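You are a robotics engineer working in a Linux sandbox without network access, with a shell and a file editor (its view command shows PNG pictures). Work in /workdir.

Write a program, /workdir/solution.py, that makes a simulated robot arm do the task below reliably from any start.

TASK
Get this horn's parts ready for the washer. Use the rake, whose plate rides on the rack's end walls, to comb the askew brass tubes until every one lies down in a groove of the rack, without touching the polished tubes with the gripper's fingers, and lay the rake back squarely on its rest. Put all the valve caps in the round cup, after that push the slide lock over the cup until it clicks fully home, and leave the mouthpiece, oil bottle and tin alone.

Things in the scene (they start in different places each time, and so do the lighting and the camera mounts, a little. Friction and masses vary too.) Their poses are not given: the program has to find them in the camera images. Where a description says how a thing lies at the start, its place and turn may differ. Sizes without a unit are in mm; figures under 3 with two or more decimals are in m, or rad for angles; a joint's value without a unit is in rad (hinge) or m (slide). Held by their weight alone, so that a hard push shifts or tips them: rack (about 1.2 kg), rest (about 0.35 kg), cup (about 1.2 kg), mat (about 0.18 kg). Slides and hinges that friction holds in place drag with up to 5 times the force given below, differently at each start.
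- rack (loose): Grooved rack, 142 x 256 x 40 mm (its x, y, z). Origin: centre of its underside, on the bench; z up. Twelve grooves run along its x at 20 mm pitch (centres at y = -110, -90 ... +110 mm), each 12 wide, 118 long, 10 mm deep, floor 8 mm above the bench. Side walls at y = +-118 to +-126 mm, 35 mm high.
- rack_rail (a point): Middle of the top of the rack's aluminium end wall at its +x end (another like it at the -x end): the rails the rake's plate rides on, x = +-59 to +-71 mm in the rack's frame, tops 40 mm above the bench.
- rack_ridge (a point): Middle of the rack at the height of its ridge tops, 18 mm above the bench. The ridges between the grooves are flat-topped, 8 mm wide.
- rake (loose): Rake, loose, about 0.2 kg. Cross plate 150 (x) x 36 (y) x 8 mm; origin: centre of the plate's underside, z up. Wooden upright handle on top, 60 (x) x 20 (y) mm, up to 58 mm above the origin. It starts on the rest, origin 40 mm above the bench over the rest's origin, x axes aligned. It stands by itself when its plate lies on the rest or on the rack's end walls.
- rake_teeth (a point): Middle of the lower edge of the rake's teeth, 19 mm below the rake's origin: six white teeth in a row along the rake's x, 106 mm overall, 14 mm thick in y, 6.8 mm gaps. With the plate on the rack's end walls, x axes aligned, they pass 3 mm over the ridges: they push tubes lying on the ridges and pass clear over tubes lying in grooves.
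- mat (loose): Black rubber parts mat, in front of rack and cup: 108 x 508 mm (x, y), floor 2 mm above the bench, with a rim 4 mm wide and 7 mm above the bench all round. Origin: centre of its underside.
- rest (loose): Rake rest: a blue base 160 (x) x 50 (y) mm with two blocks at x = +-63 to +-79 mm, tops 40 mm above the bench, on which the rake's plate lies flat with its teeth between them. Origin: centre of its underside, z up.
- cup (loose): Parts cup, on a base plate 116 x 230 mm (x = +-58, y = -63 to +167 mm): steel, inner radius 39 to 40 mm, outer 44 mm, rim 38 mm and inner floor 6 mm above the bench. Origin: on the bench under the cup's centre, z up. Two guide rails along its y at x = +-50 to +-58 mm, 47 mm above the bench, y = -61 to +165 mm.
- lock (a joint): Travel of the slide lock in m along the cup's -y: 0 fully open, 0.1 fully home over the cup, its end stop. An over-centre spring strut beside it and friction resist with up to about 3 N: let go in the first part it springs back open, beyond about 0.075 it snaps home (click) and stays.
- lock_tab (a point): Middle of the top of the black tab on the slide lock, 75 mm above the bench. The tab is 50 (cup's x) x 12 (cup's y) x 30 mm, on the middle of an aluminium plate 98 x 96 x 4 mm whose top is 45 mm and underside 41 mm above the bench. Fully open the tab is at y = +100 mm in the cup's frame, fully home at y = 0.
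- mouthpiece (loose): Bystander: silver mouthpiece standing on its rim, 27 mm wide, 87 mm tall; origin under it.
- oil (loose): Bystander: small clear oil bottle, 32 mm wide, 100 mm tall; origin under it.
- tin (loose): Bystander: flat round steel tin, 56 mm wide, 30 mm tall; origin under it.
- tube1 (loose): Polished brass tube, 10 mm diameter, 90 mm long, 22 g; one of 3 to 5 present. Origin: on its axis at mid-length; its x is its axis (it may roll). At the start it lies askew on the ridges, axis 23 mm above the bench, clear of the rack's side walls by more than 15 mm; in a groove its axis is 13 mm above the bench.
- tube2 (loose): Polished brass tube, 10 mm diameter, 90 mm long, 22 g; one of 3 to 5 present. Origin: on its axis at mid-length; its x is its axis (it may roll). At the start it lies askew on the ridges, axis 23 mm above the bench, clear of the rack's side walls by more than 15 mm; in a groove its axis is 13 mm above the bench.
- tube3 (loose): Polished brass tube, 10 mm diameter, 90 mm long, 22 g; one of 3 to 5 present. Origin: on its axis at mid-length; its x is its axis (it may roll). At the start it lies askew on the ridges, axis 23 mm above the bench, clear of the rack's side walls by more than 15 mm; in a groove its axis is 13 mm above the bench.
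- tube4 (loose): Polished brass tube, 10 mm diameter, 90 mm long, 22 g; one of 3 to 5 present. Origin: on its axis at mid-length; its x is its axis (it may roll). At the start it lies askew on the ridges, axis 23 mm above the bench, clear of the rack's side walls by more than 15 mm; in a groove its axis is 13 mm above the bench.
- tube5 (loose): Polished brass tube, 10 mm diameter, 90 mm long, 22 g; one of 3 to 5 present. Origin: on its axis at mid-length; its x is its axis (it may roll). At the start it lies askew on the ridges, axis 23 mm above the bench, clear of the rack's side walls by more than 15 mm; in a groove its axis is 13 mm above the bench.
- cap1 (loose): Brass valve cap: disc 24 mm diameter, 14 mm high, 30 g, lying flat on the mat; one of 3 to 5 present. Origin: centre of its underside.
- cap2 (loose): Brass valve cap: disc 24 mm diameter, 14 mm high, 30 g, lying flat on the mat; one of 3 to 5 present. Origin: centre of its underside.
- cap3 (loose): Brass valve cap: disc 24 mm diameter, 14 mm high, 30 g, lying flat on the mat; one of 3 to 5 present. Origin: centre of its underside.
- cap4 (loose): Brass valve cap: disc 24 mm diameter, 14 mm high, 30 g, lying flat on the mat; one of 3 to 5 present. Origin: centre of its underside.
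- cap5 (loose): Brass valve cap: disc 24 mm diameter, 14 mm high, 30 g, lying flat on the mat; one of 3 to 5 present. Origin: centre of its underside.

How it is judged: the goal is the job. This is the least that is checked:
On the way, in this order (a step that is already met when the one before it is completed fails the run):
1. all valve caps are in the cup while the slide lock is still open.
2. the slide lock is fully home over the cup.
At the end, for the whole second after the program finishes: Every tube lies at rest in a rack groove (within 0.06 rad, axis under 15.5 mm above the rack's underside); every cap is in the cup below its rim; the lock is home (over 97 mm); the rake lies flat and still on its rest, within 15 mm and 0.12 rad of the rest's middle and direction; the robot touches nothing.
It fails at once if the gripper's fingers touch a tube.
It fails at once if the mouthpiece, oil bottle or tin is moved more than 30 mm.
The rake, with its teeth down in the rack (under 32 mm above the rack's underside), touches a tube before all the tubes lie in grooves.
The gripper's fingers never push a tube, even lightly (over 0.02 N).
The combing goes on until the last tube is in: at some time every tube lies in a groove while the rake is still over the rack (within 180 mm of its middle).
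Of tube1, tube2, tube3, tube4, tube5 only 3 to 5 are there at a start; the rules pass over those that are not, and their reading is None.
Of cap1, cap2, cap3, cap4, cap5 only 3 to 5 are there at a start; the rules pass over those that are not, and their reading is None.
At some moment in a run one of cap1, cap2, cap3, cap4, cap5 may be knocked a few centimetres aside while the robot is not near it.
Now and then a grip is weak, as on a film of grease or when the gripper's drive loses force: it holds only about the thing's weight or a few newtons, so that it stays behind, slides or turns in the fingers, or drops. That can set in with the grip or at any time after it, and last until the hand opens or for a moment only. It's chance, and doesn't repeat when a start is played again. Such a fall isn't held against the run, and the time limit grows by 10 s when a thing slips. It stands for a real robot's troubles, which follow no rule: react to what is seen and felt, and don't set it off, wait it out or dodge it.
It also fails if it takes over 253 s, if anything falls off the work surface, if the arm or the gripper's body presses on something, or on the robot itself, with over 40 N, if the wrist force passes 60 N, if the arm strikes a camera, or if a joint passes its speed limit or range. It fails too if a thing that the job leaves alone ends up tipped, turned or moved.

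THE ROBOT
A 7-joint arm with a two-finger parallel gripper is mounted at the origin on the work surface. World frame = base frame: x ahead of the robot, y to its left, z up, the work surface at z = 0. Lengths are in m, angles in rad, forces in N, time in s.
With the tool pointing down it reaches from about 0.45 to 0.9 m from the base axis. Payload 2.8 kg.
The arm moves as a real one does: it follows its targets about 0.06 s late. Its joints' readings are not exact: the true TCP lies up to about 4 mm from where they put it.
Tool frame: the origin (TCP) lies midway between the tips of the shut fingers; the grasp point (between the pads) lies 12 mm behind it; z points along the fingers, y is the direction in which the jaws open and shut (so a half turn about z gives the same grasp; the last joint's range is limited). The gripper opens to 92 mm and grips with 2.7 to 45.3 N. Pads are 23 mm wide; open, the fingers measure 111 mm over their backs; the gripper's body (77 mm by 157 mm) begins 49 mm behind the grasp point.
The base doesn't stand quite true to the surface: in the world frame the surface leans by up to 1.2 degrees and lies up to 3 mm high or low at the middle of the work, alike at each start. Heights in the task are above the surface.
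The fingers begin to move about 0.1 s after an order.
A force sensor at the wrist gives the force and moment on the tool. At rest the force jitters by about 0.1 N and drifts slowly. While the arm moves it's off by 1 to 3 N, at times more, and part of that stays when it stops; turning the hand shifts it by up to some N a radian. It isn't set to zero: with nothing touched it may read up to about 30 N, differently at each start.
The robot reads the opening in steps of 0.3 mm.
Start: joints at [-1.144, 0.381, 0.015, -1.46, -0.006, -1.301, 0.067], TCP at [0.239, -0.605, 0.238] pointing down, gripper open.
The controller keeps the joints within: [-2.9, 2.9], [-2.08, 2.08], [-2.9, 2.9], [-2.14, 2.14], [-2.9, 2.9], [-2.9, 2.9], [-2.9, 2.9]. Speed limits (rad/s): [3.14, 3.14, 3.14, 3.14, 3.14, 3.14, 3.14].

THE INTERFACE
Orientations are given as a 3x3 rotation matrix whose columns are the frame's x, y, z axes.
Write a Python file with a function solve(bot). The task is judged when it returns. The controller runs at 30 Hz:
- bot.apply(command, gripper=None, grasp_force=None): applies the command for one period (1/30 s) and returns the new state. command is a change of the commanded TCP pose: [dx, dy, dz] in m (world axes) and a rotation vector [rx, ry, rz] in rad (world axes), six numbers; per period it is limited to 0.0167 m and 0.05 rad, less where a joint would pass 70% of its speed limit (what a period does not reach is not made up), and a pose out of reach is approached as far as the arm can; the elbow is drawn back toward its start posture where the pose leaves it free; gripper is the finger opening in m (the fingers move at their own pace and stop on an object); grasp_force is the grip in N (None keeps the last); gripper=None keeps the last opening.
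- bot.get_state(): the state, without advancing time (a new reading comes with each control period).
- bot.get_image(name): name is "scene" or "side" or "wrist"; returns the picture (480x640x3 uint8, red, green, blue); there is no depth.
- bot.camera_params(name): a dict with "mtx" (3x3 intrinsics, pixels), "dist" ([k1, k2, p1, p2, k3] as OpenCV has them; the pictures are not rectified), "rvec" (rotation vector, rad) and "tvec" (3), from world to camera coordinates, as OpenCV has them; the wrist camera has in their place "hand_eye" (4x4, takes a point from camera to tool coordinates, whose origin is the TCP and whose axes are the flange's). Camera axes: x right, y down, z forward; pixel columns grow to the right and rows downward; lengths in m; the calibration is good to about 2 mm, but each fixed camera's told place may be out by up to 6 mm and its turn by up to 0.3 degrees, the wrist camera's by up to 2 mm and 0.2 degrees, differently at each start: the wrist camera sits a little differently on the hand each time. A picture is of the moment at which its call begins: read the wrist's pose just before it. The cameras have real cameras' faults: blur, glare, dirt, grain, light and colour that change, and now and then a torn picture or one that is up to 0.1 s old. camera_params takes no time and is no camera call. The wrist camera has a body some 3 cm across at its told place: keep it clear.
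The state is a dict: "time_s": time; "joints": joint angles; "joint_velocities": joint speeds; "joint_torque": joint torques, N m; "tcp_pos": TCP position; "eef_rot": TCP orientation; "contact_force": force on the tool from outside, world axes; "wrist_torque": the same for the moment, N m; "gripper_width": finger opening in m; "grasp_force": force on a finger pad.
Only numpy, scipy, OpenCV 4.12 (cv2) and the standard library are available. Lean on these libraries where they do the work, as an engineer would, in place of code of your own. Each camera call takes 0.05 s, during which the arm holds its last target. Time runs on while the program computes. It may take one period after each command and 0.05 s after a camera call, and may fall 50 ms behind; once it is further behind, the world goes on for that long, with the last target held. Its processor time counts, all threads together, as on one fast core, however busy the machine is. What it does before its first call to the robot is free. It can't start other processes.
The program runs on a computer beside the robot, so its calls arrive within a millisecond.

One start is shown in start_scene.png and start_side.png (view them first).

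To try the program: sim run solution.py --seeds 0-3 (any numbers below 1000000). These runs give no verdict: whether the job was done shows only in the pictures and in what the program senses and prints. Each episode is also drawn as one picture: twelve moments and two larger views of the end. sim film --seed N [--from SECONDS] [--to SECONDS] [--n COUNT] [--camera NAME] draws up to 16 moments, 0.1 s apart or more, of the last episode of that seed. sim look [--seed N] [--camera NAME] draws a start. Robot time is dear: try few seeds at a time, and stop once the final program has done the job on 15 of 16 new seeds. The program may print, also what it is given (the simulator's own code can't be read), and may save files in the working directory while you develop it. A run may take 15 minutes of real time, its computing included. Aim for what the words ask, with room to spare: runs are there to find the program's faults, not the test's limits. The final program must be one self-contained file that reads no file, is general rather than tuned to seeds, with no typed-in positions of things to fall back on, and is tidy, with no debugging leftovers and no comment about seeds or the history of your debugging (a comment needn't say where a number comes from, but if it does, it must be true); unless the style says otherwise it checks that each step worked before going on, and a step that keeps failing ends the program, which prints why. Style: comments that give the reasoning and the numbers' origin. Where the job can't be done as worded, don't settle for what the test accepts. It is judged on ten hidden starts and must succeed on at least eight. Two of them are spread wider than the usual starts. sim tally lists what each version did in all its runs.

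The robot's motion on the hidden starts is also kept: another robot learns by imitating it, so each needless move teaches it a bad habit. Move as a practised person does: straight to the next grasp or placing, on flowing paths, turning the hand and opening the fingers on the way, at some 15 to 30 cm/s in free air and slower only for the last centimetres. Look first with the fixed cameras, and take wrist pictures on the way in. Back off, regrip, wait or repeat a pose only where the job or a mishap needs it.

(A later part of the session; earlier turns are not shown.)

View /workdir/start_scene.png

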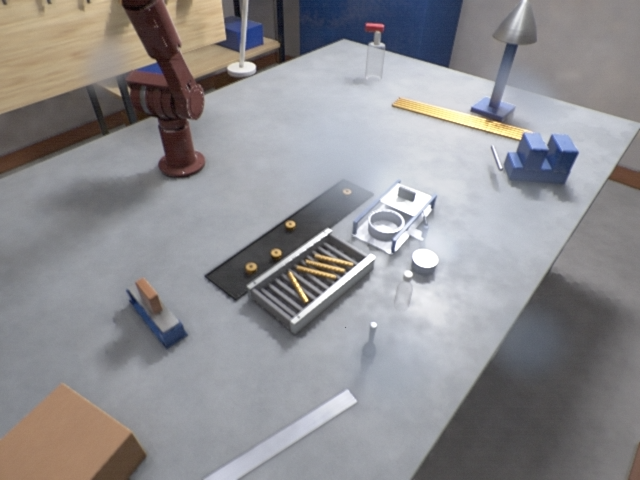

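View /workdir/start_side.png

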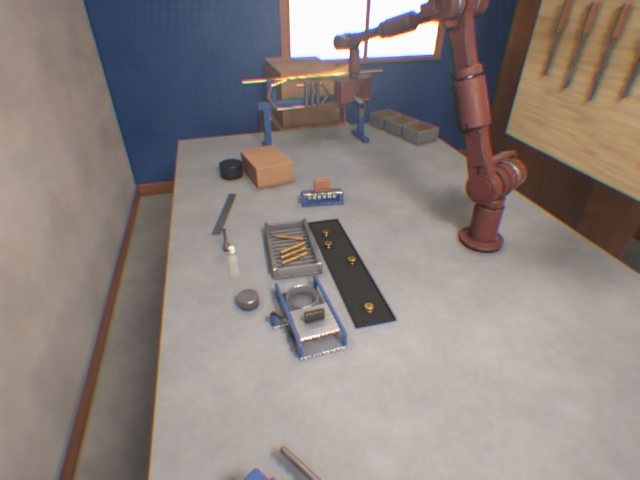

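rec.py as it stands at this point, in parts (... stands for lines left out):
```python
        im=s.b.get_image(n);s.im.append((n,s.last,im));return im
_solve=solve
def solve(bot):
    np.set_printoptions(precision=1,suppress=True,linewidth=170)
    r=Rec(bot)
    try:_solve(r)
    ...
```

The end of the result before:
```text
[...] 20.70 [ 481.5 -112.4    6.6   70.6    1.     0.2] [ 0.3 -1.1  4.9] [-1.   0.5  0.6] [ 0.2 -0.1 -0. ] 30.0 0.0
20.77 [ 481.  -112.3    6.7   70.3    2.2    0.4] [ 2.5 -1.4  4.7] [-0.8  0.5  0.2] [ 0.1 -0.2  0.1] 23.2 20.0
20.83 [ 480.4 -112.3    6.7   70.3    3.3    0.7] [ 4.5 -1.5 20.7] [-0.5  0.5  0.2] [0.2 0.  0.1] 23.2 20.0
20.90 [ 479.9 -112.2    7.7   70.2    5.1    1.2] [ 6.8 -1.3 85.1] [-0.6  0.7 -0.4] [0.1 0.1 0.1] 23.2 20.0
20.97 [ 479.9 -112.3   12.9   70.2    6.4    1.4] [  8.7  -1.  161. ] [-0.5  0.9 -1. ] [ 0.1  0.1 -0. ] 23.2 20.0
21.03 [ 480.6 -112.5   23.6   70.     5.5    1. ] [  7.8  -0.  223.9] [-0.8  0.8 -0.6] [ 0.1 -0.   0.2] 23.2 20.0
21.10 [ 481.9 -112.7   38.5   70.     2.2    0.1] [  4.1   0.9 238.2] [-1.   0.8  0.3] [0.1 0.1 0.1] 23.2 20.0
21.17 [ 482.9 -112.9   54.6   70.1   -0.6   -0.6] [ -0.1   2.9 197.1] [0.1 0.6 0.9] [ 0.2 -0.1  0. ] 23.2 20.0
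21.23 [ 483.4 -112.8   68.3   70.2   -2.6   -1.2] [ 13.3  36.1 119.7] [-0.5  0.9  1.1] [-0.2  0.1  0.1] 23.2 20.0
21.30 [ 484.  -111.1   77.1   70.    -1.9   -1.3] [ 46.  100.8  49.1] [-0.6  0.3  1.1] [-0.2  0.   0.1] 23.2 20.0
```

```bash
cd /workdir; cat > t4.py <<'E'
from t1 import *
sets=[('3961724',[3,4,5,6],-.018),('3989704',[3,4,8,12],-.0264)]
V=[(wv(pickle.load(open('r/%s.pkl'%k,'rb')),i),z) for k,ii,z in sets for i in ii]
for hw,hl,top in [(10,30,58),(9.5,29.5,58),(9.5,30,58),(9,29,58),(9.5,29.5,57.5),(9.5,29.5,57),(9,29,57),(10,30,57),(10,30,56)]:
  sh=Shape(3,[box(-75,75,-18,18,0,8),box(-hl,hl,-hw,hw,8,top)])
  r=[]
  for v,z in V:
    T,s=fit(sh,[v],v.hand@frame(z=z),(.005,.003,.005),1.5*MM);r.append(np.r_[(pose_of(inv(v.hand)@T)[:3]-[0,0,z])*1e3,s*100])
  r=np.array(r);print(hw,hl,top,r[:4].mean(0),r[4:].mean(0),r[:4].std(0))
for nm,sh in (('plate',Shape(2,[RAKE.boxes[0]],solid=[RAKE.boxes[1]])),):
  for v,z in V:
    T,s=fit(sh,[v],v.hand@frame(z=z),(.005,.003,.005),1.5*MM);print(np.r_[(pose_of(inv(v.hand)@T)[:3]-[0,0,z])*1e3,s*100])
v=V[0][0];im=draw(v,[(RAKE,v.hand@frame(0,-.0005,-.018))],4)[500:1650,1100:1700]
v=V[4][0];cv2.imwrite('m.png',np.hstack([im,draw(v,[(RAKE,v.hand@frame(0,-.0005,-.0264))],4)[500:1650,1100:1700]]))
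E
python3 t4.py
```

View /workdir/m.png

```text
10 30 58 [ 0.1 -0.5 -1.5 48.6] [ 1.4 -0.8 -0.9 48. ] [0.1 0.2 1.1 1.9]
9.5 29.5 58 [ 0.2 -0.5 -1.2 51.3] [ 1.5 -0.7 -0.4 51.9] [0.1 0.2 0.5 3. ]
9.5 30 58 [ 0.1 -0.3 -0.2 49.4] [ 1.4 -0.6  0.7 50.5] [0.1 0.1 0.4 2.8]
9 29 58 [ 0.2 -0.6 -2.9 48.6] [ 1.5 -0.6 -1.8 51.4] [0.1 0.3 1.  1.8]
9.5 29.5 57.5 [ 0.2 -0.5 -0.8 51.3] [ 1.5 -0.7 -0.1 51.9] [0.2 0.1 0.5 3.1]
9.5 29.5 57 [ 0.2 -0.5 -1.2 51.2] [ 1.5 -0.6 -0.3 51.8] [0.1 0.2 1.2 3. ]
9 29 57 [ 0.2 -0.7 -2.2 48.6] [ 1.5 -0.6 -1.1 51.6] [0.1 0.3 1.  1.6]
10 30 57 [ 0.2 -0.7 -1.9 48.7] [ 1.5 -0.8 -0.6 48.2] [0.1 0.2 1.3 2.3]
10 30 56 [ 0.2 -0.7 -1.1 48.7] [ 1.4 -0.8 -0.2 48.3] [0.1 0.2 0.4 2.3]
[ 0.1 -0.8 -3.9 66.6]
[ 0.2 -1.  -5.2 60.8]
[ 0.1 -0.8 -3.4 65.8]
[ 0.4 -0.5 -4.  64.5]
[ 1.5 -0.8 -3.6 50.8]
[ 1.5 -0.8 -2.6 57.9]
[ 1.5  1.   7.8 53.1]
[ 1.5 -0.8 -1.7 52.5]
```

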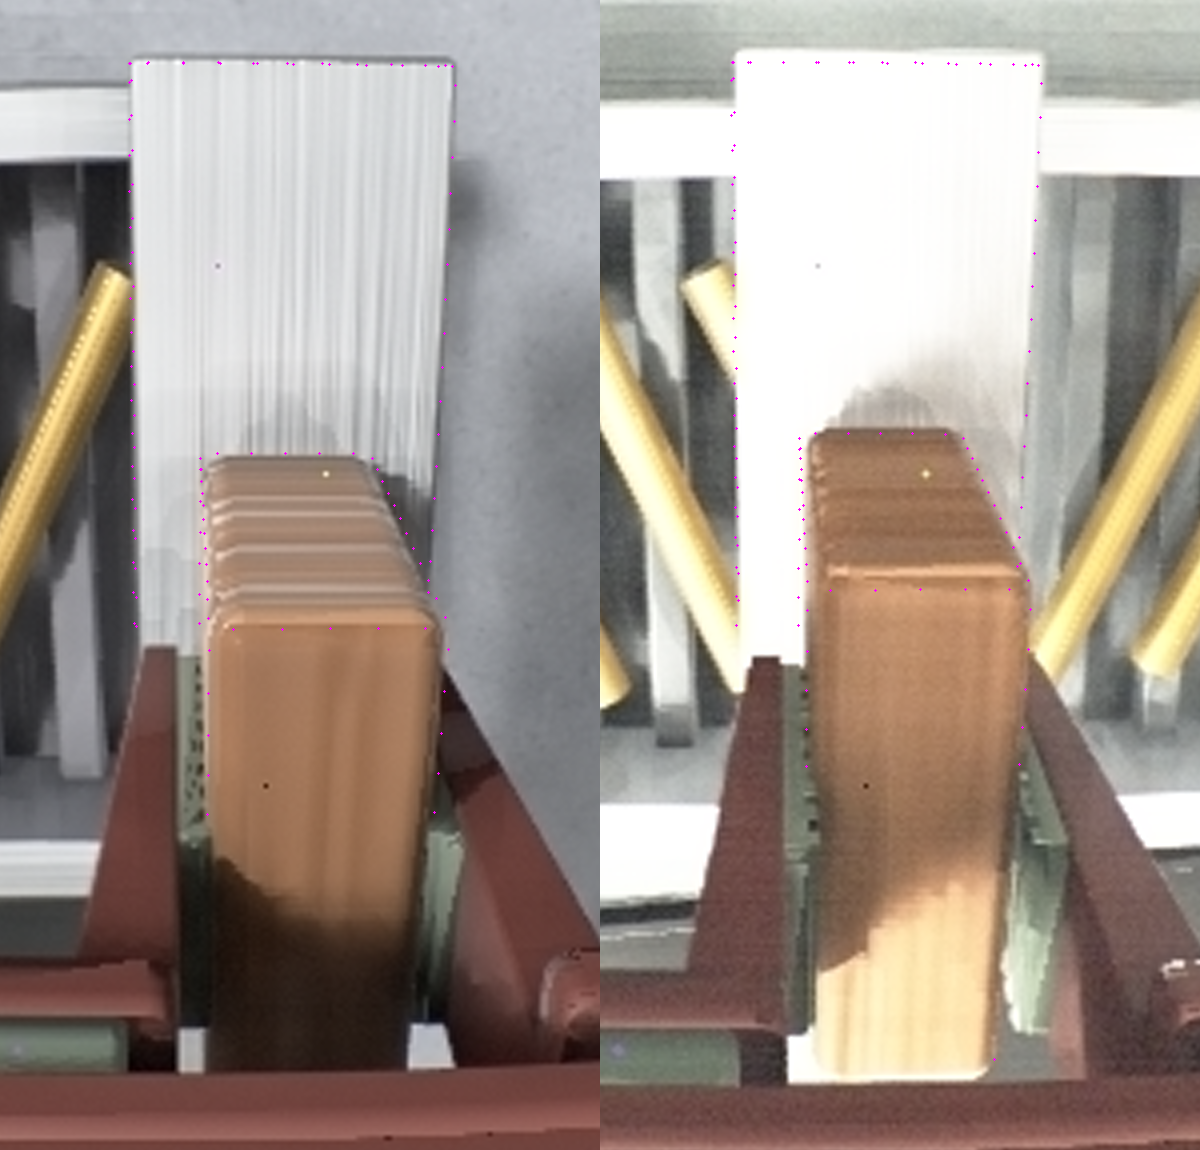

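```bash
cd /workdir; python3 - <<'E'
s=open('solution.py').read()
s=s.replace("""RAKE = Shape(4, [box(-75, 75, -18, 18, 0, 8), box(-30, 30, -10, 10, 8, 58)])
# The thickness of the rest's base, the width of its blocks, the depth of the cup's rails and
# the dark spot on a cap are not given; they are estimated from wrist pictures.
""","""# Estimated from wrist pictures: how much smaller its rounded edges make the rake look, the
# thickness of the rest's base, the width of its blocks, the depth of the cup's rails and the
# dark spot on a cap.
RAKE = Shape(4, [box(-74.7, 74.7, -17.7, 17.7, 0, 8), box(-29.5, 29.5, -9.5, 9.5, 8, 57.5)])
""")
s=s.replace("""        print('DBG spot %.2f'%top,end=' ') if VERB else 0
""","").replace("VERB=0\n","\n")
# arm
s=s.replace("self.forces = []\n","self.wrenches = []\n").replace("""        self.forces = self.forces[-9:] + [state["contact_force"]]

    def force(self, periods=2):
        return np.mean(self.forces[-periods:], axis=0)
""","""        self.wrenches = self.wrenches[-9:] + [np.r_[state["contact_force"], state["wrist_torque"]]]

    def wrench(self, periods=2):
        \"\"\"Force and moment over the last periods. Only changes in it mean anything.\"\"\"
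        return np.mean(self.wrenches[-periods:], axis=0)
""")
s=s.replace("self.targets = [self.pose.copy()] * 2","self.targets = [self.pose.copy()] * 6")
a=s.index("        # Joint friction leaves");b=s.index("        old, self.sent")
s=s[:a]+'''        self.targets = self.targets[1:] + [target]
        # Joint friction leaves the hand about 2 mm short; a slow integrator takes that out.
        # It rests along axes that haven't been slow and steady, where lag swamps the error,
        # and along those that are being pressed. The arm runs two periods late.
        pace = np.diff(self.targets, axis=0) / DT
        steady = (abs(pace).max(0) < 0.1) & (np.ptp(pace, axis=0) < 0.035)
        steady[self.pressing] = False
        self.trim += 0.12 * steady * np.clip(self.targets[-3] - self.pose, -0.003, 0.003)
'''+s[b:]
s=s.replace("self.pressing = False\n        self.opening","self.pressing = []  # the axes that follow force in place of position\n        self.opening")
s=s.replace("""        free = self.force(4)
        met = self.move(goal, speed, stop=lambda: np.linalg.norm(self.force() - free) > limit)
        if met:
            self.goal[:3] = self.pose[:3]  # lets go of the push that has built up
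""","""        free = self.wrench(4)
        met = self.move(goal, speed, stop=lambda: (self.wrench() - free)[2] > limit)
        if met:
            self.goal[2] = self.pose[2]  # lets go of the push that has built up
""").replace('"""Move to `goal` unless the hand meets `limit` newtons first; True if it did."""','"""Move down to `goal` unless the hand meets `limit` newtons first; True if it did."""')
a=s.index("# ---------------------------------------------------------------- the job")
s=s[:a]+'''# ---------------------------------------------------------------- the job

RAIL_TOP = 40 * MM     # of both the rack and the rest
RAKE_GRIP = 18 * MM    # fingertips over the rake's origin: deep, but 10 mm off its plate
RAKE_CARRY = 100 * MM  # the plate clears the tallest bystander
COMB_START = 107.5 * MM  # the 14 mm teeth go in midway between a side wall and the nearest tubes
COMB_END = 105.5 * MM    # they stop 5.5 mm from the wall: no tube can be left in front of them
CAP_CARRY = 80 * MM    # a held cap clears the cup's rails, and the fingers the lock's tab
CAP_OPENING = 46 * MM  # 11 mm to spare on each side of a cap
CAP_RING = 23.5 * MM   # five caps on this ring in the cup are 3.5 mm from the wall and each other
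# The cup slides on the bench under as little as 2.7 N (measured), less than the lock takes.
# Bearing down on the lock with this force about triples the cup's hold.
LOCK_PRESS = 22.


def choose_way(tubes, seated=()):
    """The better way (+1 or -1 along the rack's y) to comb askew `tubes`, and the grooves to spare.

    A pushed tube swings about its leading end and drops into one of the next free grooves.
    The first is squared up by the far wall if need be; a later one that runs out of grooves
    would be trapped there on top of another."""
    free = np.array([g for g in GROOVES if all(abs(y - g) > 10 * MM for y in seated)])
    half = 45 * MM * abs(np.sin(tubes[:, 1]))
    options = []
    for way in (-1, 1):
        y = way * tubes[:, 0]
        fronts = np.sort(y + half)[::-1]
        spare = min([np.sum(way * free > front + 3 * MM) - k for k, front in enumerate(fronts) if k], default=4)
        useful = np.any(way * free > y.max() - 6 * MM)
        teeth_fit = (y - half).min() > -COMB_START + 12 * MM
        options.append(((useful, teeth_fit, min(spare, 4)), way))
    (_, _, spare), way = max(options, key=lambda option: option[0])
    return way, spare


def full_pass(way):
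    return -way * COMB_START, way * COMB_END


class Job:
    def __init__(self, bot):
        self.arm = arm = Arm(bot)
        views = [arm.look(name) for name in arm.cameras]
        self.mat, self.cup, self.rest, self.rack, errors = survey(views)
        for name, error in zip(arm.cameras, errors):
            arm.cameras[name] = error @ arm.cameras[name]
        self.caps = self.caps_by_mat(views, 0.52)
        if not self.caps:
            raise Failure("the fixed cameras show no caps on the mat")

        # The scene camera looks more steeply into the rack than the side camera.
        tubes = find_tubes(views[0], self.rack, 23 * MM)
        way, spare = choose_way(tubes) if len(tubes) else (-1, 0)
        # With few grooves to spare either way, a short pass first brings the tubes at the
        # near end inward, which leaves three empty grooves there for the pass back.
        self.passes = [full_pass(way)] if spare >= 3 else [(-COMB_START, -35 * MM), full_pass(-1)]

        self.rake = self.rest @ frame(z=RAIL_TOP)  # where it was last seen lying
        self.gripped = self.held = None  # its frame in the hand's: as gripped, and as last seen
        self.unloaded = None  # the wrench just before it was set down
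        print('DBG', *[pose_of(T)[[0, 1, 3]] * 1e3 for T in (self.mat, self.cup, self.rest, self.rack)], tubes[:, 0] * 1e3, np.ravel(self.passes) * 1e3, len(self.caps))

    def refit(self, name, shape, view, guess, reach):
        """A thing's frame by the wrist camera; a poor picture is taken again."""
        for _ in range(3):
            T, score = fit(shape, [view], guess, reach)
            print('DBG', name, pose_of(inv(guess) @ T)[:4] * 1e3, '%.2f' % score, 't=%.1f' % self.arm.bot.get_state()['time_s'])
            if score > 0.25:
                return T
            self.arm.run()
            in_hand = view.screens[1:]
            view, reach = self.arm.look(), np.multiply(reach, 1.5)
            view.screens += in_hand
        raise Failure(f"the wrist camera can't make out the {name}")

    # ------------------------------------------------------------ the rake

    def do_tubes(self):
        step = self.take_rake
        for _ in range(5):
            try:
                step()
                self.comb()
                self.return_rake()
                return
            except Slipped as why:
                print(f"Picking the rake up again: {why}.")
                step = self.retake_rake
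        raise Failure("the rake keeps slipping")

    def rake_lost(self):
        return self.arm.width < 15 * MM  # the handle is 20 mm thick

    def hand_for(self, rake):
        return rake @ inv(self.held)

    def over_rake(self, z):
        return self.rake @ frame(z=z) @ frame(pitch=lean(self.rake[:3, 3]))

    def take_rake(self):
        arm = self.arm
        arm.opening = 56 * MM
        arm.glide_in(self.over_rake(110 * MM), 25 * MM)
        view = arm.look()
        self.rest = on_bench(self.refit("rake", RAKE_ON_REST, view, self.rest, (0.014, 0.014, 0.004, 0.1)))
        self.rake = self.rest @ frame(z=RAIL_TOP)
        self.grip_rake()

    def retake_rake(self):
        """Find the rake, which has stayed behind or fallen below the hand, and grip it."""
        arm = self.arm
        arm.open(70 * MM)
        arm.move(arm.above(0.17))
        view = arm.look()
        # The handle is the only wood near; the opening takes out the thin tubes.
        points = grid(span(-150, 150), span(-200, 200), 60 * MM) + [*arm.pose[:2], 0]
        wood = cv2.morphologyEx(brass(view.plan(points)[0]), cv2.MORPH_OPEN, np.ones((8, 8)))
        wood *= np.exp(-np.sum((points - points.mean((0, 1))) ** 2, 2) / (2 * 0.12 ** 2))
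        handle = best_match(wood, points, [(-32, 32, -11, 11, 1), (-45, 45, -30, 30, -0.5)],
                            arm.pose[3] + np.arange(-0.6, 0.61, 0.1))
        # It may lie on rails, stand on its teeth, or lean with one end or edge propped up.
        starts = [handle @ frame(z=z, pitch=pitch, roll=roll) for z in (20 * MM, RAIL_TOP + 3 * MM)
                  for pitch, roll in ((0, 0), (0.15, 0), (-0.15, 0), (0, 0.35), (0, -0.35))]
        rake, _ = best_of([fit(RAKE, [view], T, (0.02, 0.025, 0.006, 0.1), 3 * MM) for T in starts])
        self.rake, score = fit(RAKE, [view], rake, (0.003, 0.003, 0.006, 0.03, 0.06, 0.12), 2 * MM)
        print('DBG refound', pose_of(self.rake) * 1e3, score)
        if score < 0.28:
            raise Failure("the rake has fallen over, or out of sight")
        view.screens.append((self.rake, RAKE.boxes))
        rest, score = fit(REST, [view], self.rest, (0.02, 0.02, 0, 0.2))  # it may have been knocked
        if score > 0.35:
            self.rest = rest
        x, y, z, yaw, pitch, roll = pose_of(self.rake)
        if max(abs(pitch), abs(roll)) < 0.1:  # within the fit's error of lying flat
            self.rake = frame(x, y, RAIL_TOP if abs(z - RAIL_TOP) < 5 * MM else z, yaw)
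        arm.move(self.over_rake(85 * MM), lead=0.12)
        self.grip_rake()

    def grip_rake(self):
        """Shut the hand on the handle of the rake at self.rake."""
        arm = self.arm
        arm.lower(self.over_rake(RAKE_GRIP), 0.14, 10)
        arm.close(40)
        if self.rake_lost() or arm.width > 25 * MM:
            raise Slipped("the fingers didn't shut on the handle")
        x, _, z, _, pitch, _ = pose_of(inv(arm.hand) @ self.rake)
        self.gripped = self.held = frame(x, 0, z, 0, pitch)  # the flat pads centre and square it

    def rake_has_shifted(self, view):
        """Measure the rake in the hand. True if it has slid or turned since it was gripped.

        Rake and rack are then seen by the same camera, so its mounting error cancels."""
        hand = self.arm.hand
        if self.rake_lost():
            raise Slipped("it has left the fingers")
        # Between flat pads it can only slide in x and z, and pitch.
        rake, score = fit(RAKE, [view], hand @ self.held, (0.006, 0.003, 0.006, 0, 0.04), 1.5 * MM)
        if score < 0.38:
            starts = [hand @ frame(z=-z * MM) @ frame(pitch=pitch) @ self.gripped
                      for z in (-6, 6, 18, 30) for pitch in (-0.4, -0.2, 0, 0.2, 0.4)]
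            rake, score = best_of([(rake, score)] + [fit(RAKE, [view], T, (0.012, 0, 0.006, 0, 0.1), 3 * MM)
                                                     for T in starts])
        x, y, z, _, pitch, _ = pose_of(inv(hand @ self.gripped) @ rake)
        print('DBG held', np.r_[x, y, z, pitch] * 1e3, '%.2f' % score)
        shifted = abs(x) > 6 * MM or abs(z) > 4 * MM or abs(pitch) > 0.05
        # Short of that, height and pitch are better known from the grip than from the picture.
        self.held = inv(hand) @ rake if shifted else self.gripped @ frame(x, y)
        view.screens.append((rake, RAKE.boxes))
        return shifted

    def regrip(self):
        """Grip the rake afresh where it has been set down."""
        print("The rake has shifted in the fingers; gripping it afresh.")
        self.arm.open(40 * MM)
        self.grip_rake()

    def lift_rake(self):
        arm = self.arm
        rise = RAKE_CARRY - (arm.hand @ self.held)[2, 3]
        if arm.move(arm.above(arm.goal[2] + rise), 0.2, lead=0.2, stop=self.rake_lost):
            raise Slipped("it stayed behind")

    def carry_rake(self, T):
        """Bring the rake in over T, and take a picture there."""
        if self.arm.glide_in(self.hand_for(T @ frame(z=RAKE_CARRY)), 18 * MM, self.rake_lost):
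            raise Slipped("it fell")
        return self.arm.look()

    def set_rake_down(self, T):
        """Lower the rake over T until it touches. True if that is at the rails' height."""
        arm = self.arm
        # The teeth reach the rack's walls from 19 mm up, so any correction ends before that.
        arm.move(self.hand_for(T @ frame(z=RAIL_TOP + 22 * MM)), 0.12, lead=0.07)
        self.unloaded = arm.wrench(8)

        def touches():
            return (arm.wrench(1) - self.unloaded)[2] > 3 or self.rake_lost()

        if not arm.move(self.hand_for(T @ frame(z=RAIL_TOP + 5 * MM)), 0.06, lead=0.13, stop=touches):
            arm.move(self.hand_for(T @ frame(z=RAIL_TOP - 5 * MM)), 0.022, stop=touches)
        if self.rake_lost():
            raise Slipped("it fell")
        arm.goal[2] = arm.pose[2] + 0.5 * MM  # lets go of most of the push that has built up
        self.rake = on_bench(arm.hand @ self.held) @ frame(z=(arm.hand @ self.held)[2, 3])
        print('DBG down', pose_of(inv(T) @ arm.hand @ self.held) * 1e3)
        return self.rake[2, 3] < RAIL_TOP + 4 * MM  # teeth that stand on a tube hold it 7 mm high

    def sweep(self, distance):
        """Slide the rake along the rails, pressing lightly. True if it got all the way."""
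        arm = self.arm
        along = self.rack[:3, 1] * np.sign(distance)
        level = arm.goal[2]

        def jammed():
            # Aim at 2.5 N down; the arm gives about 3 N a millimetre. The bounds keep a
            # false reading or a slipping grip from taking the hand far off the level.
            press = (arm.wrench() - self.unloaded)[2]
            arm.goal[2] = np.clip(arm.goal[2] + np.clip(press - 2.5, -3, 5) * 0.04 * MM,
                                  level - 3 * MM, level + 3 * MM)
            # The moment tells the drag with less error than the force does; the teeth are
            # about 0.19 m below the sensor. Combing takes about 1 N, shoving the rack over 3 N.
            drag = (arm.wrench(6) - self.unloaded)[3:] @ np.cross([0, 0, 1], along) / 0.19
            self.dbg.append(np.r_[drag, -(arm.wrench(6) - self.unloaded)[:3] @ along, press, (arm.pose[2] - level) * 1e3])
            return drag > 2.8 or self.rake_lost()

        self.dbg = []
        arm.pressing = [2]
        # Slowly, because a tube that is struck rolls past the free grooves.
        stuck = arm.move(frame(*along * abs(distance)) @ frame(*arm.goal), 0.055, stop=jammed)
        arm.pressing = []
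        print('DBG sweep', stuck, np.min(self.dbg, 0), np.mean(self.dbg, 0), np.max(self.dbg, 0), pose_of(inv(self.rack) @ arm.hand @ self.held) * 1e3)
        if stuck:
            arm.move(frame(*-along * 3 * MM) @ arm.hand, 0.05)
        return not stuck

    def comb(self):
        """Make the passes in self.passes, and more until all tubes are in grooves."""
        arm = self.arm
        self.lift_rake()
        for _ in range(8):
            if not self.passes:
                return
            start, end = self.passes[0]
            way = np.sign(end - start)
            view = self.carry_rake(self.rack @ frame(y=start))
            shifted = self.rake_has_shifted(view)
            self.rack = on_bench(self.refit("rack", RACK, view, self.rack, (0.012, 0.014, 0.003, 0.04)))
            on_rails = self.set_rake_down(self.rack @ frame(y=start))
            if shifted:
                self.regrip()
            # Teeth that have landed on a tube by the wall roll it out a little, to make room.
            clear = self.sweep(end - start if on_rails else way * 20 * MM) and on_rails
            reached = (inv(self.rack) @ arm.hand @ self.held)[1, 3]
            self.lift_rake()
            if clear and len(self.passes) > 1:
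                self.passes.pop(0)
            elif on_rails:
                self.passes = self.passes_left(clear, reached + way * 12 * MM)
        raise Failure("some tubes won't go into the grooves")

    def passes_left(self, clear, front):
        """Look at the rack after a pass, and plan another if a tube isn't in a groove.

        The rake hides the rack's end, but it is its own gauge: if it went `clear` to the wall
        without shoving the rack, every tube passed under its teeth. If not, one is in `front`."""
        view = self.arm.look()
        shifted = self.rake_has_shifted(view)  # then its teeth may have been too high
        rack = self.refit("rack", RACK, view, self.rack, (0.008, 0.012 if clear else 0.03, 0.008, 0.04))
        shoved = abs((inv(self.rack) @ rack)[1, 3]) > 3.5 * MM
        self.rack = on_bench(rack)
        tubes = find_tubes(view, rack, 15 * MM)
        print('DBG tubes', tubes.T.ravel() * 1e3)
        seated = (abs(tubes[:, 1]) < 0.07) & (abs(tubes[:, :1] - GROOVES).min(1) < 5 * MM)
        askew = tubes[~seated]
        if shoved or not clear:
            askew = np.vstack([askew, (front, 0)])
        if not len(askew):
            return []
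        print("A tube isn't in its groove yet; combing again.")
        return [full_pass(choose_way(askew, tubes[seated, 0])[0])]

    def return_rake(self):
        arm = self.arm
        self.rake_has_shifted(self.carry_rake(self.rest))
        flat = self.set_rake_down(self.rest)
        arm.open(CAP_OPENING)
        arm.move(arm.above(arm.goal[2] + 62 * MM), lead=0.15)  # until the fingers clear the handle
        rake, score = fit(RAKE, [arm.look()], self.rest @ frame(z=RAIL_TOP), (0.016, 0.016, 0.01, 0.12))
        x, y, _, yaw, _, _ = pose_of(inv(self.rest) @ rake)
        print('DBG placed', pose_of(inv(self.rest) @ rake) * 1e3, score)
        if not flat or score < 0.25 or np.hypot(x, y) > 8 * MM or abs(yaw) > 0.06:
            raise Slipped("it doesn't lie squarely on its rest")

    # ------------------------------------------------------------ the caps

    def floor_under(self, points):
        """Height of what a cap would lie on at each point."""
        return MM * np.select([within(self.rack, points, -59, 59, -118, 118),
                               within(self.cup, points, -49, 49, 52, 148),
                               within(self.cup, points, -58, 58, -63, 167),
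                               within(self.mat, points, -54, 54, -254, 254)], [18, 45, 5, 2], 0)

    def in_cup(self, points):
        return np.linalg.norm(moved(inv(self.cup), points)[..., :2], axis=-1) < 48 * MM

    def caps_by_mat(self, views, least):
        """Caps on and around the mat in the fixed cameras' pictures. One that both cameras
        see scores over 0.6; the pictures are too coarse to tell caps from tubes in the rack."""
        points = moved(self.mat, grid(span(-130, 100), span(-310, 310), 10 * MM))
        like = np.mean([brass(view.plan(points)[0]) for view in views], 0)
        like *= ~(within(self.rack, points, -71, 71, -128, 128) | within(self.cup, points, -50, 50, -63, 63)
                  | within(self.rest, points, -130, 100, -130, 90))
        return spots(like, points, least)

    def caps_near(self, view, place, reach):
        """Caps outside the cup within `reach` mm of a place, in a wrist picture."""
        points = grid(span(-reach, reach), span(-reach, reach)) + [*place[:2], 0]
        points[..., 2] = self.floor_under(points) + 9 * MM
        view.screens += [(self.rack, RACK.boxes), (self.cup, CUP.boxes)]
        # An opening with a 16 mm disc takes out the tubes.
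        like = cv2.morphologyEx(cv2.blur(np.float32(cap_colour(view, points, self.mat)), (3, 3)), cv2.MORPH_OPEN,
                                cv2.getStructuringElement(cv2.MORPH_ELLIPSE, (9, 9)))
        like *= ~self.in_cup(points) & ~within(self.rest, points, -85, 85, -30, 30)
        found = spots(like, points, 0.3)
        return [cap for cap in found if not within(self.rest, cap, -110, 110, -80, 80)]

    def count_in_cup(self, view):
        points = moved(self.cup, grid(span(-40, 40), span(-40, 40), 19 * MM))
        return len(spots(brass(view.plan(points)[0]) * self.in_cup(points), points, 0.25))

    def grasp_for(self, cap, others):
        """The hand's frame on a cap lying at `cap`, turned as little as keeps it clear of things."""
        w = CAP_OPENING / MM / 2
        tips = [(x, s * y, 0) for x in (-13, 0, 13) for y in (w - 8, w, w + 11) for s in SIDES]
        body = [(x, y, 61) for x in (-40, 0, 40) for y in range(-80, 81, 20)]
        things = [(self.rack, RACK.boxes), (self.rest, RAKE_ON_REST.boxes),
                  (self.cup, CUP.boxes + [box(-36, 36, -36, 36, 0, 38)])]
        things += [(frame(*other), [box(-12, 12, -12, 12, -9, 7)]) for other in others]

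        def clashes(T):
            points = moved(T, np.array(tips + body) * MM)
            return sum(np.sum(within(F, points, *b[:, :2].T.ravel() / MM) & (points[:, 2] < F[2, 3] + b[1, 2]))
                       for F, boxes in things for b in boxes)

        # The fingertips stay 6.5 mm above what the cap lies on: over the mat's rim, or over
        # the tubes if the cap has fallen into the rack.
        grasps = [frame(*cap[:2], cap[2] + 6.5 * MM, pose_of(self.cup)[3] + turn, lean(cap) * np.cos(turn))
                  for turn in (0, 0.4, -0.4, 0.8, -0.8, 1.2, -1.2, np.pi / 2)]
        return next((T for T in grasps if not clashes(T)), None) if not clashes(grasps[0]) else min(grasps, key=clashes)

    def cap_lost(self):
        return self.arm.width < 10 * MM

    def pick_cap(self, guess):
        """Grip the cap at `guess`, or the nearest one if it has been knocked. False if there is none."""
        arm = self.arm
        floor = float(self.floor_under(guess))
        arm.opening = CAP_OPENING
        arm.glide_in(frame(*guess[:2], CAP_CARRY + max(floor - 2 * MM, 0), pose_of(self.cup)[3], lean(guess)), 20 * MM)
        view = arm.look()
        found = self.caps_near(view, guess, 90)
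        # A spot's colour may be a reflection; a cap's round top confirms it and places it exactly.
        tops = [fit(CAP, [view], frame(*spot[:2], spot[2] - 9 * MM), (0.007, 0.007), 1.5 * MM)
                for spot in sorted(found, key=lambda spot: np.linalg.norm(spot - guess))[:3]]
        print('DBG cap', [((T[:3, 3] - guess)[:2] * 1e3, round(s, 2)) for T, s in tops], '%.2f' % lean(guess))
        caps = [T[:3, 3] for T, score in tops if score > 0.3]
        if not caps:  # one that lies on its side shows no round top
            caps = [spot - [0, 0, 9 * MM] for spot in found if np.linalg.norm(spot - guess) < 20 * MM]
        if not caps:
            return False
        cap = caps[0]
        # If that is one still on the list, the one looked for has gone elsewhere.
        self.caps = [guess if np.linalg.norm((c - cap)[:2]) < min(18 * MM, np.linalg.norm((guess - cap)[:2])) else c
                     for c in self.caps]
        grasp = self.grasp_for(cap, [spot for spot in found if np.linalg.norm((spot - cap)[:2]) > 15 * MM])
        # A long correction is made up high and must be over before the fingers are down.
        far = np.linalg.norm((grasp[:3, 3] - arm.goal[:3])[:2]) > 15 * MM or abs(pose_of(grasp)[3] - arm.goal[3]) > 0.1
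        arm.move(frame(z=45 * MM if far else 18 * MM) @ grasp, 0.16, lead=0.15)
        met = arm.lower(grasp, 0.075, 6)
        arm.close(20)
        print('DBG grip', met, '%.1f' % (arm.width * 1e3), pose_of(inv(grasp) @ arm.hand) * 1e3)
        return True

    def place_cap(self, angle):
        """Carry the held cap to its place on the ring in the cup. False if it slips on the way."""
        arm = self.arm
        slot = frame(CAP_RING * np.cos(angle), CAP_RING * np.sin(angle), 0, 0, arm.goal[4])  # keeps it level
        if (arm.move(arm.above(max(CAP_CARRY, arm.goal[2] + 30 * MM)), lead=0.22, stop=self.cap_lost)
                or arm.glide_in(self.cup @ frame(z=CAP_CARRY) @ slot, 15 * MM, self.cap_lost)):
            return False
        self.cup = on_bench(self.refit("cup", CUP, arm.look(), self.cup, (0.012, 0.012, 0.004, 0.04)))
        # Fingers and five caps don't fit in the cup together, so the fingertips stop 3 mm
        # above the rim, with the cap's underside already inside it.
        met = arm.lower(self.cup @ frame(z=41 * MM + 12 * MM * slot[0, 2]) @ slot, 0.1, 5)
        print('DBG release', met, '%.1f' % (arm.width * 1e3), pose_of(inv(self.cup @ slot) @ arm.hand) * 1e3)
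        arm.open(31 * MM)
        return True

    def do_caps(self):
        arm = self.arm
        total, placed = len(self.caps), 0
        self.caps.sort(key=lambda cap: np.linalg.norm(cap - self.rest[:3, 3]))
        for _ in range(total + 8):
            guess = self.caps.pop(0)
            # Evenly round the ring, leaving the gap toward the open lock.
            angle = np.pi / 2 + (placed + 0.5) * 2 * np.pi / max(total, placed + 1)
            if not self.pick_cap(guess):
                print("No cap where one was expected.")
            elif self.place_cap(angle):
                placed += 1
            else:
                print("A cap slipped from the fingers.")
                arm.opening = CAP_OPENING
                arm.move(arm.above(0.11))
                arm.wait(0.2)  # lets it come to rest
                self.caps = [cap for cap in self.caps_near(arm.look(), arm.pose, 150)
                             if all(np.linalg.norm((cap - c)[:2]) > 18 * MM for c in self.caps)][:1] + self.caps
            arm.move(arm.above(max(arm.goal[2], CAP_CARRY if self.caps else 90 * MM)), lead=0.2)
            if not self.caps:
                self.caps = self.caps_left(total, placed)
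                if not self.caps:
                    return
        raise Failure("a cap keeps escaping the fingers")

    def caps_left(self, total, placed):
        """Check that no cap is left outside the cup; the places of any that are."""
        arm = self.arm
        over_cup = self.in_cup(arm.pose[:3])
        counted = self.count_in_cup(arm.look()) if over_cup else 0
        print('DBG counted', counted, 'of', total, placed)
        if min(counted, placed) >= total:
            least = 0.52
        else:
            least = 0.35  # the arm may hide it from one of the cameras
        left = self.caps_by_mat([arm.look(name) for name in arm.cameras], least)
        if left or max(counted, placed) >= total:
            return left
        for T in (self.mat @ frame(y=-0.12), self.mat @ frame(y=0.12), self.rack, self.cup):
            arm.move(T @ frame(z=0.16, pitch=lean(T[:3, 3])))
            view = arm.look()
            left = self.caps_near(view, T[:3, 3], 170)
            if left:
                return left
        if self.count_in_cup(view) < total:
            raise Failure("a cap has gone missing")
        return []

    # ------------------------------------------------------------ the lock

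    def do_lock(self):
        arm = self.arm
        tab = 100 * MM
        for _ in range(3):
            self.push_lock(tab)
            arm.move(arm.above(0.11), lead=0.1)
            view = arm.look()
            self.cup = self.refit("cup's rails", RAILS, view, self.cup, (0.008, 0.03, 0.006, 0.06))
            lock, score = fit(LOCK, [view], self.cup, (0.002, 0.01))
            if score < 0.3:
                lock, score = best_of([fit(LOCK, [view], self.cup @ frame(y=y), (0.002, 0.016))
                                       for y in (0, 0.03, 0.06, 0.09)])
            tab = (inv(self.cup) @ lock)[1, 3]
            print('DBG tab %.1f %.2f' % (tab * 1e3, score))
            self.cup = on_bench(self.cup)
            if tab < 2 * MM:
                arm.run()
                return
            print("The lock isn't home yet; pushing again.")
        raise Failure("the lock won't go home")

    def push_lock(self, tab):
        """Set the shut fingertips on the lock's plate just behind its tab, at y = `tab`, and push."""
        arm = self.arm
        behind = 19 * MM  # half the tab (6), a finger (about 9) and a 4 mm gap
        arm.opening = 0.
        arm.move(self.cup @ frame(y=tab + behind, z=92 * MM), lead=0.1)
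        arm.move(self.cup @ frame(y=tab + behind, z=52 * MM), 0.14, lead=0.12)
        free = arm.wrench(6)
        if not arm.lower(self.cup @ frame(y=tab + behind, z=38 * MM), 0.03, 4):
            raise Failure("the fingers don't find the lock's plate")
        drags = []
        log = []

        def bear_down():
            # Yield sideways as well: under load the arm bends outward, and would take the cup along.
            force = self.cup[:3, :3].T @ (arm.wrench() - free)[:3]
            arm.goal[:3] += self.cup[:3, :3] @ [0.04 * force[0], 0, 0.045 * (force[2] - LOCK_PRESS)] * MM
            arm.goal[2] = max(arm.goal[2], 25 * MM)
            drags.append(force[1])
            left = (inv(self.cup) @ arm.hand)[1, 3] - behind
            log.append(np.r_[(inv(self.cup) @ arm.hand)[:3, 3] * 1e3, force])
            # The end stop shows as a sudden rise in drag.
            return left < 4 * MM and drags[-1] > np.min(drags[-10:]) + 4 or drags[-1] > 18

        arm.pressing = [0, 2]
        for _ in range(9):  # the pressure builds up first
            arm.step()
            bear_down()
        arm.move(frame(*-self.cup[:3, 1] * max(tab - 12 * MM, 0)) @ frame(*arm.goal), 0.09, lead=0.13, stop=bear_down)
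        arm.move(frame(*-self.cup[:3, 1] * (min(tab, 12 * MM) + 7 * MM)) @ frame(*arm.goal), 0.03, stop=bear_down)
        arm.pressing = []
        print('DBG', np.array(log)[::3].T)
        # Ease off straight up and away from the tab, so that the fingers don't drag it back.
        arm.start(self.cup @ frame(*(inv(self.cup) @ arm.hand)[:2, 3] + [0, 2 * MM], arm.goal[2]))


def solve(bot):
    try:
        job = Job(bot)
        job.do_tubes()
        job.do_caps()
        job.do_lock()
        print("Done: tubes in their grooves, rake on its rest, caps in the cup, lock home.")
    except Failure as why:
        print(f"Stopped: {why}.")
'''
s=s.replace("return next((T for T in grasps if not clashes(T)), None) if not clashes(grasps[0]) else min(grasps, key=clashes)","return min(grasps, key=clashes) if clashes(grasps[0]) else grasps[0]")
open('solution.py','w').write(s)
E
sed -i 's/linewidth=170/linewidth=230/' rec.py; time sh go.sh 3
```

```text
seed 3: ran (39.7 s, 0.3 s of it while the program computed)
  peaks (forces smoothed over 0.04 s; joint_speed as a share of its limit): {'wrist_N': 22.71, 'joint_speed': 0.21}
  printed:
    [475.7  65.8  -1.3] [628.1 212.2  69.9] [ 486.4 -413.  -236.7] [619.2 -42.2  23.1] [-74.5 -46.    9.5  39.5  66.5] [-107.5  -35.   107.5 -105.5] 3
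    rake [-4.9 -8.4 -2.8  8.4] 0.46 t=2.1
    held [-0.7 -0.5 -1.5 -2.9] 0.52
    rack [-5.8 -4.5 -1.  -7.1] 0.52 t=5.3
    down [ 1.3  1.7 39.3  2.9 -2.  -0.4]
    sweep False [-0.5 -0.3  0.1 -0.5] [ 0.2  0.2  2.4 -0.5] [ 0.6  0.7  5.2 -0.4] [  0.3 -33.5  39.3   1.4  -0.6   0. ]
    held [-0.7 -0.5 -1.6 -2.9] 0.50
    rack [ 1.  -0.9 -0.4  8.1] 0.49 t=9.2
    down [ 0.2  0.1 39.2 -0.4 -0.5 -0.3]
    sweep False [-0.1  0.2 -0.9 -0.5] [ 0.5  0.9  2.6 -0.2] [1.4 2.2 7.5 1.1] [  -0.3 -107.7   39.5   -2.3   -0.3   -0. ]
    held [-0.6 -0.2 -0.2  2.9] 0.54
    rack [-0.7  1.  -1.  -7.1] 0.62 t=14.7
    tubes [-49.  -29.5 -10.   30.5  51.5   0.    0.    0.    0.    0. ]
    held [-0.6 -0.2  0.3 20.2] 0.53
    down [-0.1 -0.  40.  -0.3  0.7  0.1]
    placed [-0.3  0.2 38.  -0.   0.   0. ] 0.5630894303321838
    cap [(array([-5.8, -2.5]), 0.62), (array([ 6.7, 63.5]), 0.65)] 0.00
    grip False 23.2 [-0.9  0.5 -1.6  0.4  1.9  0.4]
    cup [-4.  -2.2 -1.4  2.2] 0.47 t=22.9
    release False 23.2 [-2.4  2.3 39.   4.   4.8 -1. ]
    cap [(array([-4.9, -4.5]), 0.63), (array([-30.5,  92.2]), 0.62)] 0.00
    grip False 23.2 [-0.2  0.1 -1.7  0.1  1.2 -0. ]
    cup [-0.2  0.2 -1.2  2.2] 0.48 t=28.3
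    release False 23.2 [-0.1 -2.8 39.4 -3.6  2.3 -0.6]
    cap [(array([-6.2, -4. ]), 0.59)] 0.00
    grip False 23.2 [-0.4  0.5 -1.8  0.8  1.5 -0.3]
    cup [ 0.9 -1.2 -0.2  2.2] 0.45 t=33.2
    release False 23.2 [-0.2 -1.3 39.4 -1.3  2.1 -0.4]
    counted 2 of 3 3
    [[  1.1   1.1   1.1   1.1   1.1   1.1   1.    0.9   0.9   0.8   0.7   0.6   0.5   0.4   0.3   0.2   0.2   0.2   0.1   0.1   0.1]
     [117.6 117.6 117.6 117.6 117.6 117.6 114.4 106.1  96.4  86.5  76.2  65.4  54.2  43.   32.7  28.5  26.8  24.3  21.4  18.3  17.6]
     [ 44.4  44.4  44.4  44.3  44.3  44.2  44.2  44.2  44.2  44.1  44.1  44.1  44.1  44.1  44.1  44.1  44.1  44.1  44.1  44.   44.1]
     [ -0.5  -0.3  -1.4  -3.5  -4.7  -2.5  -1.4  -1.7  -1.7  -2.3  -1.8  -1.4  -1.7  -1.7  -1.1  -1.6  -0.9  -0.8  -0.3  -0.8  -1.1]
     [ -1.   -1.3  -1.6  -2.3  -2.2  -0.5   4.1   4.3   3.7   4.4   4.6   3.6   2.6   2.    0.9   0.8   1.3   1.1   1.    1.1   4.3]
     [ 10.2   9.4  12.1  15.8  17.7  19.5  18.8  19.6  20.5  21.   20.8  20.7  21.7  22.1  22.7  22.5  22.3  22.1  21.9  21.7  20.5]]
    cup's rails [-0.6  0.4  4.4 -9.4] 0.51 t=38.3
    tab -0.4 0.56
    Done: tubes in their grooves, rake on its rest, caps in the cup, lock home.
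    key 3961724
seed 3 drawn, picture: /workdir/pics/film_25_3.png
1 run

real	1m9.331s
user	0m0.041s
sys	0m0.005s
```

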